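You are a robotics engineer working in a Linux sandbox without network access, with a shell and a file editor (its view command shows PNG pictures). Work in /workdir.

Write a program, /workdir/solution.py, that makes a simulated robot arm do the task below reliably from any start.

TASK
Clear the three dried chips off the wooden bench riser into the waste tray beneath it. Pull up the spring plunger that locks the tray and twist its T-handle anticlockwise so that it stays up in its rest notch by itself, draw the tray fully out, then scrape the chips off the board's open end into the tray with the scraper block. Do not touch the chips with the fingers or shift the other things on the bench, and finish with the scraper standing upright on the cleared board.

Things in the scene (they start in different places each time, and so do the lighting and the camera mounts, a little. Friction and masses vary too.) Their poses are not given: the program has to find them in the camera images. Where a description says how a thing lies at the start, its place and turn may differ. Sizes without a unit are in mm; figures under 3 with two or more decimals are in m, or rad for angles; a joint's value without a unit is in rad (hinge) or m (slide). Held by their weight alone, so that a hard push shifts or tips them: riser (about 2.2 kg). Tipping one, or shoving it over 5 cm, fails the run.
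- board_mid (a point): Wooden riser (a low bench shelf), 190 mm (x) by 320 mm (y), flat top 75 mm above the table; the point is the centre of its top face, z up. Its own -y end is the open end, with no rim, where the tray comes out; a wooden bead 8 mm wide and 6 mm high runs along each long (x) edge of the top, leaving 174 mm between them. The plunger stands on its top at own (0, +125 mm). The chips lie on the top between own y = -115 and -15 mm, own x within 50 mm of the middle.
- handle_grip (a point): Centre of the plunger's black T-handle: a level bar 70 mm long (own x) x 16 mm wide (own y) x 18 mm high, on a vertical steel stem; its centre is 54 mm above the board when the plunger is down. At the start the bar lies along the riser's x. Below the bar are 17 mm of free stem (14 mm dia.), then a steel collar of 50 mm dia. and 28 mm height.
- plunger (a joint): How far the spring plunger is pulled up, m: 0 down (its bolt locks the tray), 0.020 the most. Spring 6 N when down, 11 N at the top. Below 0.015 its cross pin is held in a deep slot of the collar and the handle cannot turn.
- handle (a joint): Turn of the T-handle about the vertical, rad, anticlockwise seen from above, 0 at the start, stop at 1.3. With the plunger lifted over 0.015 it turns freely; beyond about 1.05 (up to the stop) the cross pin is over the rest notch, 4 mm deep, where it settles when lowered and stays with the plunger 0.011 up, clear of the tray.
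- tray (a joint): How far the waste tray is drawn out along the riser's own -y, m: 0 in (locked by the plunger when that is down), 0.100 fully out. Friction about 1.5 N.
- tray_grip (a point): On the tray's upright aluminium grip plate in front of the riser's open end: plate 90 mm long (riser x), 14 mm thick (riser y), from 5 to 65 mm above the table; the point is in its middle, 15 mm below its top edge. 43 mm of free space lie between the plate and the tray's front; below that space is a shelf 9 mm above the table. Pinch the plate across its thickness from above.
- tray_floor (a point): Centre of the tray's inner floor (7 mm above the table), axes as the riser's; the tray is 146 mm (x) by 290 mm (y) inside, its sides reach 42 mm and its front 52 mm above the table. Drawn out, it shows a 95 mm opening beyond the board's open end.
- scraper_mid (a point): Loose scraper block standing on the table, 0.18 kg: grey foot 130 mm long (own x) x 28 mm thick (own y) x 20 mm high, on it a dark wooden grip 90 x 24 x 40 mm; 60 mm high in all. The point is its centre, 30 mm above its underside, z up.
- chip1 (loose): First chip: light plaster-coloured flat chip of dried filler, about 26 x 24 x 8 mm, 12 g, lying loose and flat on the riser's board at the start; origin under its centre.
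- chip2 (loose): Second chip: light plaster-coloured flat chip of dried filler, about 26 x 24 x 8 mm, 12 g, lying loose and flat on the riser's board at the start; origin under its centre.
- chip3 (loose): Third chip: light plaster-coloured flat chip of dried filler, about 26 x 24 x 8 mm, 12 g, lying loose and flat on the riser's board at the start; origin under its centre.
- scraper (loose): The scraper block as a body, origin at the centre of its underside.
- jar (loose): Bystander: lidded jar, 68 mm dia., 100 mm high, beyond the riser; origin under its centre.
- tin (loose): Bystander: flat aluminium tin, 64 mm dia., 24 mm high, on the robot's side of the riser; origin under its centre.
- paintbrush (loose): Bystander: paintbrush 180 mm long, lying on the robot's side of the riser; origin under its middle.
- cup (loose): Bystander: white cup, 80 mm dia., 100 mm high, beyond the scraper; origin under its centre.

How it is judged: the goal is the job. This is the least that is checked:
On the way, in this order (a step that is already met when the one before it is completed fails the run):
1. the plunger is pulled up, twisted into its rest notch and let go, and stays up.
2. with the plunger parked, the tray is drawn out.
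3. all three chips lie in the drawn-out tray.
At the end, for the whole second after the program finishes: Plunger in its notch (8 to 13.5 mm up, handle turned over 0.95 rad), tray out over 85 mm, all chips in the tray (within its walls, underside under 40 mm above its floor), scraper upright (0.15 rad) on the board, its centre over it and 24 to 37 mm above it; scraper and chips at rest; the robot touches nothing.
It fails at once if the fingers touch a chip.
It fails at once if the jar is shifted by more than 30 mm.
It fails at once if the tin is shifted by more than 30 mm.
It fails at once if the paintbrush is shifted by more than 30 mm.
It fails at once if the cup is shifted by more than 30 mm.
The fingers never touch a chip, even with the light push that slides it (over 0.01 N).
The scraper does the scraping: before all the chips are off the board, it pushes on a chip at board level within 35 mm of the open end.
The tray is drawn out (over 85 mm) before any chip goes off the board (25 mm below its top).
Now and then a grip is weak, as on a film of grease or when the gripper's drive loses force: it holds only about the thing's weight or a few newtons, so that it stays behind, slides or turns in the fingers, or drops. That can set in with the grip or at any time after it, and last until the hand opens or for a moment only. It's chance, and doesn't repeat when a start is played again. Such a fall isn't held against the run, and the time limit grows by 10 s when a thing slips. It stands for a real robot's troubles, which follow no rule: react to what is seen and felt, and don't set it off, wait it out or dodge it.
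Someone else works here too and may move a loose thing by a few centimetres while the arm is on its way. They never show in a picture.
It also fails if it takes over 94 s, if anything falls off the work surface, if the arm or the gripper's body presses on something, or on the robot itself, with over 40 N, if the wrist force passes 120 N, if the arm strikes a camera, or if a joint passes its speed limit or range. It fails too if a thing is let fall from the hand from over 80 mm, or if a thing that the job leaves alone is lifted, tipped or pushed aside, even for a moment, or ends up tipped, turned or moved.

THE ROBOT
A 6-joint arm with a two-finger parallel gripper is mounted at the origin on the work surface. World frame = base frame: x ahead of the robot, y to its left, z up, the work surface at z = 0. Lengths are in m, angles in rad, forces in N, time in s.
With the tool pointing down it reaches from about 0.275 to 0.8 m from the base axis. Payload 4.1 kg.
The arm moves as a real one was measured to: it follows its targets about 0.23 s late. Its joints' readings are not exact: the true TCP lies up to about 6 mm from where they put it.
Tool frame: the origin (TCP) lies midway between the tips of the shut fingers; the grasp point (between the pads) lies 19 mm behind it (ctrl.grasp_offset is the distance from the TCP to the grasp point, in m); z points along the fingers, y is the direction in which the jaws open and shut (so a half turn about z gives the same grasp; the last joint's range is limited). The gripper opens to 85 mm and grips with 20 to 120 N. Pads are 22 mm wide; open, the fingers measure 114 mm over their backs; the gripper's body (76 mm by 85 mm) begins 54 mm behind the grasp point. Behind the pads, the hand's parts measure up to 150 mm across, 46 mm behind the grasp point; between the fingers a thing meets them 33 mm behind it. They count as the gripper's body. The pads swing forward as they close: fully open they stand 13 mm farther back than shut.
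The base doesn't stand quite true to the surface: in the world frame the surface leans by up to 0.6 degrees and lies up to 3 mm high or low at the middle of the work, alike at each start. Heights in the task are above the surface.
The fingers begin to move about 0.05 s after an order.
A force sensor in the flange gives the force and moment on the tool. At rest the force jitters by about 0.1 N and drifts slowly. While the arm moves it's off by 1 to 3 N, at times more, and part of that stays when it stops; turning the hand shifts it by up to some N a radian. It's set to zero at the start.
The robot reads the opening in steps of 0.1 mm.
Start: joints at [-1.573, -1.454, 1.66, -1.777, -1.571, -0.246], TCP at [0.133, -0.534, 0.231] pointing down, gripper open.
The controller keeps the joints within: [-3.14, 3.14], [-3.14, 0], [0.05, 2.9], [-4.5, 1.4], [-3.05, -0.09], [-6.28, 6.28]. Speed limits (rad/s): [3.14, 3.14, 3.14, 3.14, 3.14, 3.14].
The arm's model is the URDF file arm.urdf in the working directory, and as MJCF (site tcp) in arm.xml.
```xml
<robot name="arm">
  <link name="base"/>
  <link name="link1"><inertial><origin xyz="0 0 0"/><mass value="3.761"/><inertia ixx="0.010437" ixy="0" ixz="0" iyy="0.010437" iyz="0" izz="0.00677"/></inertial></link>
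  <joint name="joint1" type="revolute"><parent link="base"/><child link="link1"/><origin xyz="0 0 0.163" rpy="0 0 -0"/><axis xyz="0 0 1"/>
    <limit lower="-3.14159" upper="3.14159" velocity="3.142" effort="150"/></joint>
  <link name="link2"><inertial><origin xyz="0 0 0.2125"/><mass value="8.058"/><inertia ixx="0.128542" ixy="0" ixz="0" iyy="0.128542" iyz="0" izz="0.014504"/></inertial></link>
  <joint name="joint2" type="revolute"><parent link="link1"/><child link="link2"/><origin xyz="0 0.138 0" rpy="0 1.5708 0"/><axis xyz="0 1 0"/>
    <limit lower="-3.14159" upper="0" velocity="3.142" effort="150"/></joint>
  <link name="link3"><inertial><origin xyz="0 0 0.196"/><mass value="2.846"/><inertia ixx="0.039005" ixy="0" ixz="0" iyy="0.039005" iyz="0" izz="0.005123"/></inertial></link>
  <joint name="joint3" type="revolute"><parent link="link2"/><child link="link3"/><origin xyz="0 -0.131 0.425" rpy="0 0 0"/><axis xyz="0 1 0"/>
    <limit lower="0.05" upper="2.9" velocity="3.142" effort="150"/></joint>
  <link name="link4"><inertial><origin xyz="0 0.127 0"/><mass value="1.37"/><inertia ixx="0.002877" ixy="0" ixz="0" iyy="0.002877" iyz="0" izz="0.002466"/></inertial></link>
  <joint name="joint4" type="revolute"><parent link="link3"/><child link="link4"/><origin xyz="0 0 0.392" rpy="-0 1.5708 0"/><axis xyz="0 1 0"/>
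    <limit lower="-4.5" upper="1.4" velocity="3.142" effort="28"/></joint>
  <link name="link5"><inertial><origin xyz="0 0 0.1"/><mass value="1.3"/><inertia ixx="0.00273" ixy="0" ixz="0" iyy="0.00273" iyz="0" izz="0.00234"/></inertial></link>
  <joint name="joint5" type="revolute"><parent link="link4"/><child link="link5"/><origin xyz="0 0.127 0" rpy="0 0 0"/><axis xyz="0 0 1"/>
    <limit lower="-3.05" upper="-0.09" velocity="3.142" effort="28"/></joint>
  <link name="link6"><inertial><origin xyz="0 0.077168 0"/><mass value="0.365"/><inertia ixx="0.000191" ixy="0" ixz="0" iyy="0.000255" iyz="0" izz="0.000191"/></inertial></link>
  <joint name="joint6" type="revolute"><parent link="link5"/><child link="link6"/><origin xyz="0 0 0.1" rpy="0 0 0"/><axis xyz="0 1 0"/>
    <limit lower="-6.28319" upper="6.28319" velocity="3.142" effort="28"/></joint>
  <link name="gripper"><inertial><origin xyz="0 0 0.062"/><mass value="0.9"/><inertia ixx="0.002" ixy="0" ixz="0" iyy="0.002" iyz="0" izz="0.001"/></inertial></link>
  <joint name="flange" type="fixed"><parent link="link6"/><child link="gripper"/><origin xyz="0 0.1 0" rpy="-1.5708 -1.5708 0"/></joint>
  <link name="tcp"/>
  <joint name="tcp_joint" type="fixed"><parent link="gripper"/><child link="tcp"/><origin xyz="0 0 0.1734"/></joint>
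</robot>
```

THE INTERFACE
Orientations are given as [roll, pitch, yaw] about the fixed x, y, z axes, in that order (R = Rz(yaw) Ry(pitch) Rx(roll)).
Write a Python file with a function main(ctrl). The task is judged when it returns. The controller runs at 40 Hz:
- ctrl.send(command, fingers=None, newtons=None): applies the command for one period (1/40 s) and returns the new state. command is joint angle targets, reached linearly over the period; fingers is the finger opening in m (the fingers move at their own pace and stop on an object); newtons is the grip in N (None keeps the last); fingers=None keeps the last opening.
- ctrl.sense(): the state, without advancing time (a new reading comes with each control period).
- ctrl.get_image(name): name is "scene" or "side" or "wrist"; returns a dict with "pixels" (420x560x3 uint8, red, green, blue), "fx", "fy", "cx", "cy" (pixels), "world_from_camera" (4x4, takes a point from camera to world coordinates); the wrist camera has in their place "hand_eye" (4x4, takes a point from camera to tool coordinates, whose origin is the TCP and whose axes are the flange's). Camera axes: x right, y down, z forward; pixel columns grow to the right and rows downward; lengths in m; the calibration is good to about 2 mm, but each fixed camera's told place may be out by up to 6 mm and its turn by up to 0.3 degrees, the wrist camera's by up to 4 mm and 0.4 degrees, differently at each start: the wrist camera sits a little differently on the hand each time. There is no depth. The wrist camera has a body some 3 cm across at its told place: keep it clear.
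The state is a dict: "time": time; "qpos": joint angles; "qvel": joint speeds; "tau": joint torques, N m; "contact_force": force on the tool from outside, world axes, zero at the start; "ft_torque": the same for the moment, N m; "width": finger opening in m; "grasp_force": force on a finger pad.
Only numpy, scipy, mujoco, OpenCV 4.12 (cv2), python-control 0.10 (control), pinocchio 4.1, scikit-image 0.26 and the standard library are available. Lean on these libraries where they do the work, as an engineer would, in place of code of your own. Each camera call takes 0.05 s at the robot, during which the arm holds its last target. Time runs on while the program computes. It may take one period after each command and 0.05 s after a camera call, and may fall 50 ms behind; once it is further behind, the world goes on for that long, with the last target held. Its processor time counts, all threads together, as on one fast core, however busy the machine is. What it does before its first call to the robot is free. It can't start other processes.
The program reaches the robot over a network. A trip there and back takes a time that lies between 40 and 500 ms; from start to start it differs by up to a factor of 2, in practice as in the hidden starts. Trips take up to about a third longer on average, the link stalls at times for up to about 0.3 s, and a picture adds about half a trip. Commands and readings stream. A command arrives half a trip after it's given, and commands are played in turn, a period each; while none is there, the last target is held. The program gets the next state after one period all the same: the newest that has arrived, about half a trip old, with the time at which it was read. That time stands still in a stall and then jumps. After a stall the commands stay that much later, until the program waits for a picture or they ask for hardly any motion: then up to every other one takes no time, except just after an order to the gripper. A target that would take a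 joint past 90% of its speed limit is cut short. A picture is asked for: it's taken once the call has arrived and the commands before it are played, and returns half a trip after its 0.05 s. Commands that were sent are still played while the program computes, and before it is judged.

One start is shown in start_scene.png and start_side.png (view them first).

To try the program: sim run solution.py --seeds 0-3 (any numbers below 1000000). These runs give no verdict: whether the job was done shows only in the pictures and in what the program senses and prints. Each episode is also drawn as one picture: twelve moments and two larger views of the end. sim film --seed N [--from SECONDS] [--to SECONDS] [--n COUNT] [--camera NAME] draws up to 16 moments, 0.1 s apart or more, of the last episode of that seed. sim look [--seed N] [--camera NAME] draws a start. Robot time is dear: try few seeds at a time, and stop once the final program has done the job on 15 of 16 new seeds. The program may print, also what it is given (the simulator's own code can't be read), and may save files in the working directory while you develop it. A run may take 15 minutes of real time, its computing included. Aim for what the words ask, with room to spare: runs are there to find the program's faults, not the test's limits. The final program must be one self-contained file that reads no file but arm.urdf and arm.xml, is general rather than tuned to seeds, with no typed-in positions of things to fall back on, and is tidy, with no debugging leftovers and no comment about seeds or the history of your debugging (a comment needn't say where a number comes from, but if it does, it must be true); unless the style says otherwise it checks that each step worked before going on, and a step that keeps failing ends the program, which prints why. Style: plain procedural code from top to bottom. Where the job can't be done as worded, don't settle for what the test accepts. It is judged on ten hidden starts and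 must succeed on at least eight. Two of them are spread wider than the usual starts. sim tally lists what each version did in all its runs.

View /workdir/start_scene.png

View /workdir/start_side.png

```bash
cd /workdir; ls -la; cat arm.xml; sim --help; nproc; python -V
```

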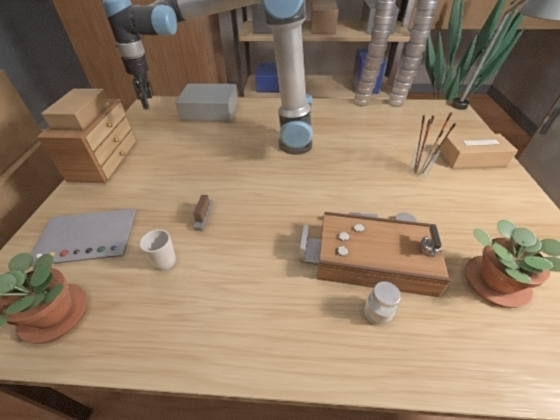

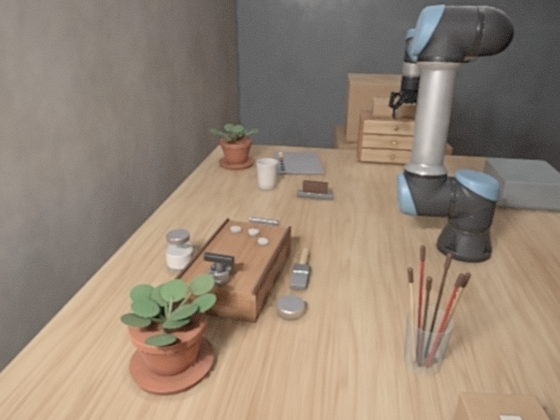

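```text
total 616
drwxr-xr-x  3 agent agent   4096 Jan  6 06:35 .
drwxr-xr-x 23 root  root    4096 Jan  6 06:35 ..
-rw-r--r--  1 agent agent   2853 Jan  1  1970 arm.urdf
-rw-r--r--  1 agent agent   1908 Jan  1  1970 arm.xml
drwxr-xr-x  2 agent agent   4096 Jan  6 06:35 pics
-rw-r--r--  1 agent agent 302314 Jan  1  1970 start_scene.png
-rw-r--r--  1 agent agent 306849 Jan  1  1970 start_side.png
<mujoco model="arm">
  <compiler angle="radian" eulerseq="XYZ"/>
  <worldbody>
    <body name="link1" pos="0 0 0.163" euler="0 0 -0">
      <joint name="joint1" axis="0 0 1" range="-3.14159 3.14159" armature="2.92"/>
      <inertial pos="0 0 0" mass="3.761" fullinertia="0.010437 0.010437 0.00677 0 0 0"/>
      <body name="link2" pos="0 0.138 0" euler="0 1.5708 0">
        <joint name="joint2" axis="0 1 0" range="-3.14159 0" armature="2.92"/>
        <inertial pos="0 0 0.2125" mass="8.058" fullinertia="0.128542 0.128542 0.014504 0 0 0"/>
        <body name="link3" pos="0 -0.131 0.425" euler="0 0 0">
          <joint name="joint3" axis="0 1 0" range="0.05 2.9" armature="2.59"/>
          <inertial pos="0 0 0.196" mass="2.846" fullinertia="0.039005 0.039005 0.005123 0 0 0"/>
          <body name="link4" pos="0 0 0.392" euler="-0 1.5708 0">
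            <joint name="joint4" axis="0 1 0" range="-4.5 1.4" armature="0.302"/>
            <inertial pos="0 0.127 0" mass="1.37" fullinertia="0.002877 0.002877 0.002466 0 0 0"/>
            <body name="link5" pos="0 0.127 0" euler="0 0 0">
              <joint name="joint5" axis="0 0 1" range="-3.05 -0.09" armature="0.297"/>
              <inertial pos="0 0 0.1" mass="1.3" fullinertia="0.00273 0.00273 0.00234 0 0 0"/>
              <body name="link6" pos="0 0 0.1" euler="0 0 0">
                <joint name="joint6" axis="0 1 0" range="-6.28319 6.28319" armature="0.292"/>
                <inertial pos="0 0.077168 0" mass="0.365" fullinertia="0.000191 0.000255 0.000191 0 0 0"/>
                <body name="gripper" pos="0 0.1 0" euler="-1.5708 -1.5708 0">
                  <inertial pos="0 0 0.062" mass="0.9" diaginertia="0.002 0.002 0.001"/>
                  <site name="tcp" pos="0 0 0.1734"/>
                </body>
              </body>
            </body>
          </body>
        </body>
      </body>
    </body>
  </worldbody>
</mujoco>usage: sim [-h] {run,look,film,tally} ...

positional arguments:
  {run,look,film,tally}

options:
  -h, --help            show this help message and exit
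4
Python 3.13.15
```

```bash
cd /workdir; sim run --help; sim look --help; sim film --help; ls pics; for s in 0 1 2 3 4 5 6 7; do sim look --seed $s --camera scene; done; ls pics
```

```text
usage: sim run [-h] [--seeds SEEDS] [--film] program

positional arguments:
  program

options:
  -h, --help     show this help message and exit
  --seeds SEEDS
  --film
usage: sim look [-h] [--seed SEED] [--camera CAMERA]

options:
  -h, --help       show this help message and exit
  --seed SEED
  --camera CAMERA
usage: sim film [-h] [--seed SEED] [--from START] [--to STOP] [--n N]
                [--camera CAMERA]

options:
  -h, --help       show this help message and exit
  --seed SEED
  --from START
  --to STOP
  --n N
  --camera CAMERA
picture: /workdir/pics/look_1.png
picture: /workdir/pics/look_2.png
picture: /workdir/pics/look_3.png
picture: /workdir/pics/look_4.png
picture: /workdir/pics/look_5.png
picture: /workdir/pics/look_6.png
picture: /workdir/pics/look_7.png
picture: /workdir/pics/look_8.png
look_1.png
look_2.png
look_3.png
look_4.png
look_5.png
look_6.png
look_7.png
look_8.png
```

```bash
cd /workdir; python -c "
import cv2,numpy as np
ims=[cv2.imread(f'pics/look_{i}.png') for i in range(1,9)]
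print(ims[0].shape)
cv2.imwrite('m.png',np.vstack([np.hstack(ims[i:i+3]) if i<6 else np.hstack(ims[6:]+[ims[0]*0]) for i in (0,3,6)]))"
```

View /workdir/m.png

```text
(420, 560, 3)
```

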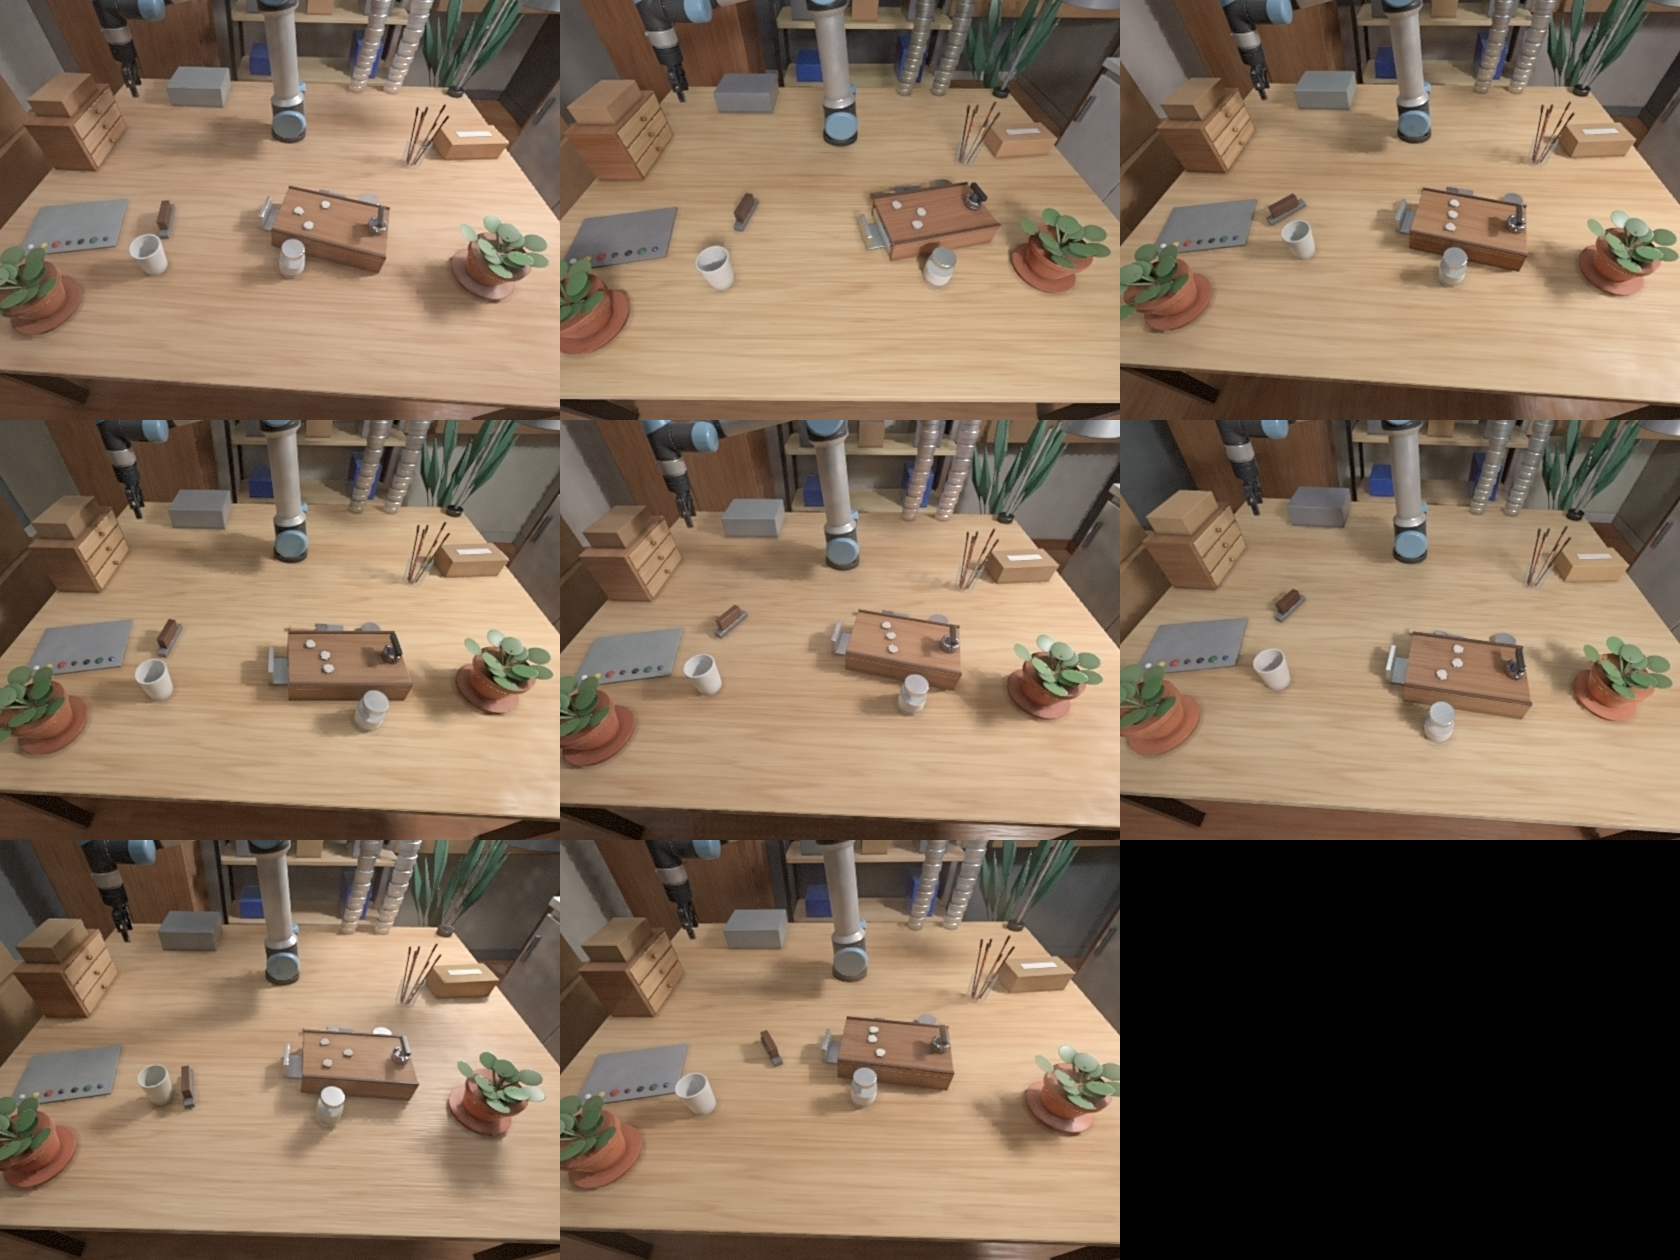

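```bash
cd /workdir; mkdir -p d; cat > cap0.py <<'E'
import numpy as np, pickle, mujoco, time
from scipy.spatial.transform import Rotation as Rot
M=mujoco.MjModel.from_xml_path('arm.xml'); D=mujoco.MjData(M)
def fk(q):
    D.qpos[:]=q; mujoco.mj_kinematics(M,D); T=np.eye(4); T[:3,:3]=D.site_xmat[0].reshape(3,3); T[:3,3]=D.site_xpos[0]; return T
def main(ctrl):
    np.set_printoptions(precision=4,suppress=True)
    s=ctrl.sense(); print(s); print(fk(s['qpos']), ctrl.grasp_offset, dir(ctrl))
    out={}
    for n in ('scene','side','wrist'):
        im=ctrl.get_image(n); print(n,{k:v for k,v in im.items() if k!='pixels'}, ctrl.sense()['time']); out[n]=im
    pickle.dump(out,open('d/c0.pkl','wb'))
E
sim run cap0.py --seeds 0; ls d
```

```text
seed 0: ran (1.97 s)
  peaks (forces smoothed over 0.04 s; joint_speed as a share of its limit): {'wrist_N': 0.03, 'joint_speed': 0.0}
  printed:
    {'time': 0.0, 'qpos': array([-1.5731, -1.4535,  1.66  , -1.7773, -1.5708, -0.2461]), 'qvel': array([ 0.0007, -0.0004, -0.0015, -0.001 , -0.0015, -0.0001]), 'tau': array([  0.1503, -28.178 , -22.678 ,  -2.5431,   0.0007,   0.0081]), 'contact_force': array([0., 0., 0.]), 'ft_torque': array([-0.0001, -0.0012,  0.0007]), 'grasp_force': 0.0, 'width': 0.085344}
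    [[ 0.2414 -0.9704 -0.      0.1328]
     [-0.9704 -0.2414  0.     -0.5337]
     [-0.      0.     -1.      0.2313]
     [ 0.      0.      0.      1.    ]] 0.0187 ['PlanningError', '__class__', '__delattr__', '__dict__', '__dir__', '__doc__', '__eq__', '__format__', '__ge__', '__getattribute__', '__getstate__', '__gt__', '__hash__', '__init__', '__init_subclass__', '__le__', '__lt__', '__module__', '__ne__', '__new__', '__reduce__', '__reduce_ex__', '__repr__', '__setattr__', '__sizeof__', '__str__', '__subclasshook__', '__weakref__', 'get_image', 'grasp_offset', 'send', 'sense']
    scene {'fx': 298.4501691993107, 'fy': 298.4501691993107, 'cx': 275.86499819431236, 'cy': 208.23992207131352, 'world_from_camera': array([[-0.0567,  0.741 , -0.6691,  1.1167],
           [ 0.9984,  0.0432, -0.0367,  0.0096],
           [ 0.0017, -0.6701, -0.7422,  0.7568],
           [ 0.    ,  0.    ,  0.    ,  1.    ]])} 0.1667
    side {'fx': 440.77097217126783, 'fy': 440.77097217126783, 'cx': 281.0899278987513, 'cy': 202.59015350898437, 'world_from_camera': array([[-0.9865, -0.0804,  0.1424,  0.3446],
           [-0.1622,  0.3697, -0.9149,  1.1845],
           [ 0.0209, -0.9257, -0.3777,  0.6007],
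           [ 0.    ,  0.    ,  0.    ,  1.    ]])} 0.3917
    wrist {'fx': 440.11649615958845, 'fy': 440.11649615958845, 'cx': 281.5214423027986, 'cy': 217.2650352370196, 'hand_eye': array([[ 0.0013, -0.9582, -0.2861,  0.0737],
           [ 1.    ,  0.0013,  0.0004,  0.0004],
           [-0.    , -0.2861,  0.9582, -0.1427],
           [ 0.    ,  0.    ,  0.    ,  1.    ]])} 0.6083
1 run
c0.pkl
```

```bash
cd /workdir; cat > lib.py <<'E'
import numpy as np, pickle, mujoco, time, cv2
from scipy.spatial.transform import Rotation as Rot
M=mujoco.MjModel.from_xml_path('arm.xml'); D=mujoco.MjData(M)
def fk(q):
    D.qpos[:]=q; mujoco.mj_kinematics(M,D); T=np.eye(4); T[:3,:3]=D.site_xmat[0].reshape(3,3); T[:3,3]=D.site_xpos[0]; return T
def down(p,yaw):
    T=np.eye(4); T[:3,:3]=Rot.from_euler('xyz',[np.pi,0,yaw]).as_matrix(); T[:3,3]=p; return T
def ik(T,q):
    q=np.array(q,float); J=np.zeros((6,6))
    for i in range(30):
        C=fk(q); e=np.r_[T[:3,3]-C[:3,3],Rot.from_matrix(T[:3,:3]@C[:3,:3].T).as_rotvec()]
        if np.abs(e).max()<1e-6: break
        mujoco.mj_comPos(M,D); mujoco.mj_jacSite(M,D,J[:3],J[3:],0); q+=np.clip(np.linalg.solve(J,e),-.3,.3)
    return q
def rect(im,T,z,x0,x1,y0,y1,res):
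    K=np.array([[im['fx'],0,im['cx']],[0,im['fy'],im['cy']],[0,0,1]])
    H=K@np.linalg.inv(T)[:3]@np.array([[0,res,x0],[res,0,y0],[0,0,z],[0,0,1]])
    return cv2.warpPerspective(im['pixels'],H,(int((y1-y0)/res),int((x1-x0)/res)),flags=cv2.INTER_LINEAR|cv2.WARP_INVERSE_MAP)
E
python -c "
from lib import *
o=pickle.load(open('d/c0.pkl','rb'))
a=rect(o['scene'],o['scene']['world_from_camera'],.075,.2,.8,-.6,.6,.001)
b=rect(o['side'],o['side']['world_from_camera'],.075,.2,.8,-.6,.6,.001)
w=np.zeros((1200,560,3),np.uint8); w[:420]=o['wrist']['pixels']; w[420:840]=o['side']['pixels']
cv2.imwrite('m.png',np.hstack([np.vstack([a,b]),w])[...,::-1])
"
```

View /workdir/m.png

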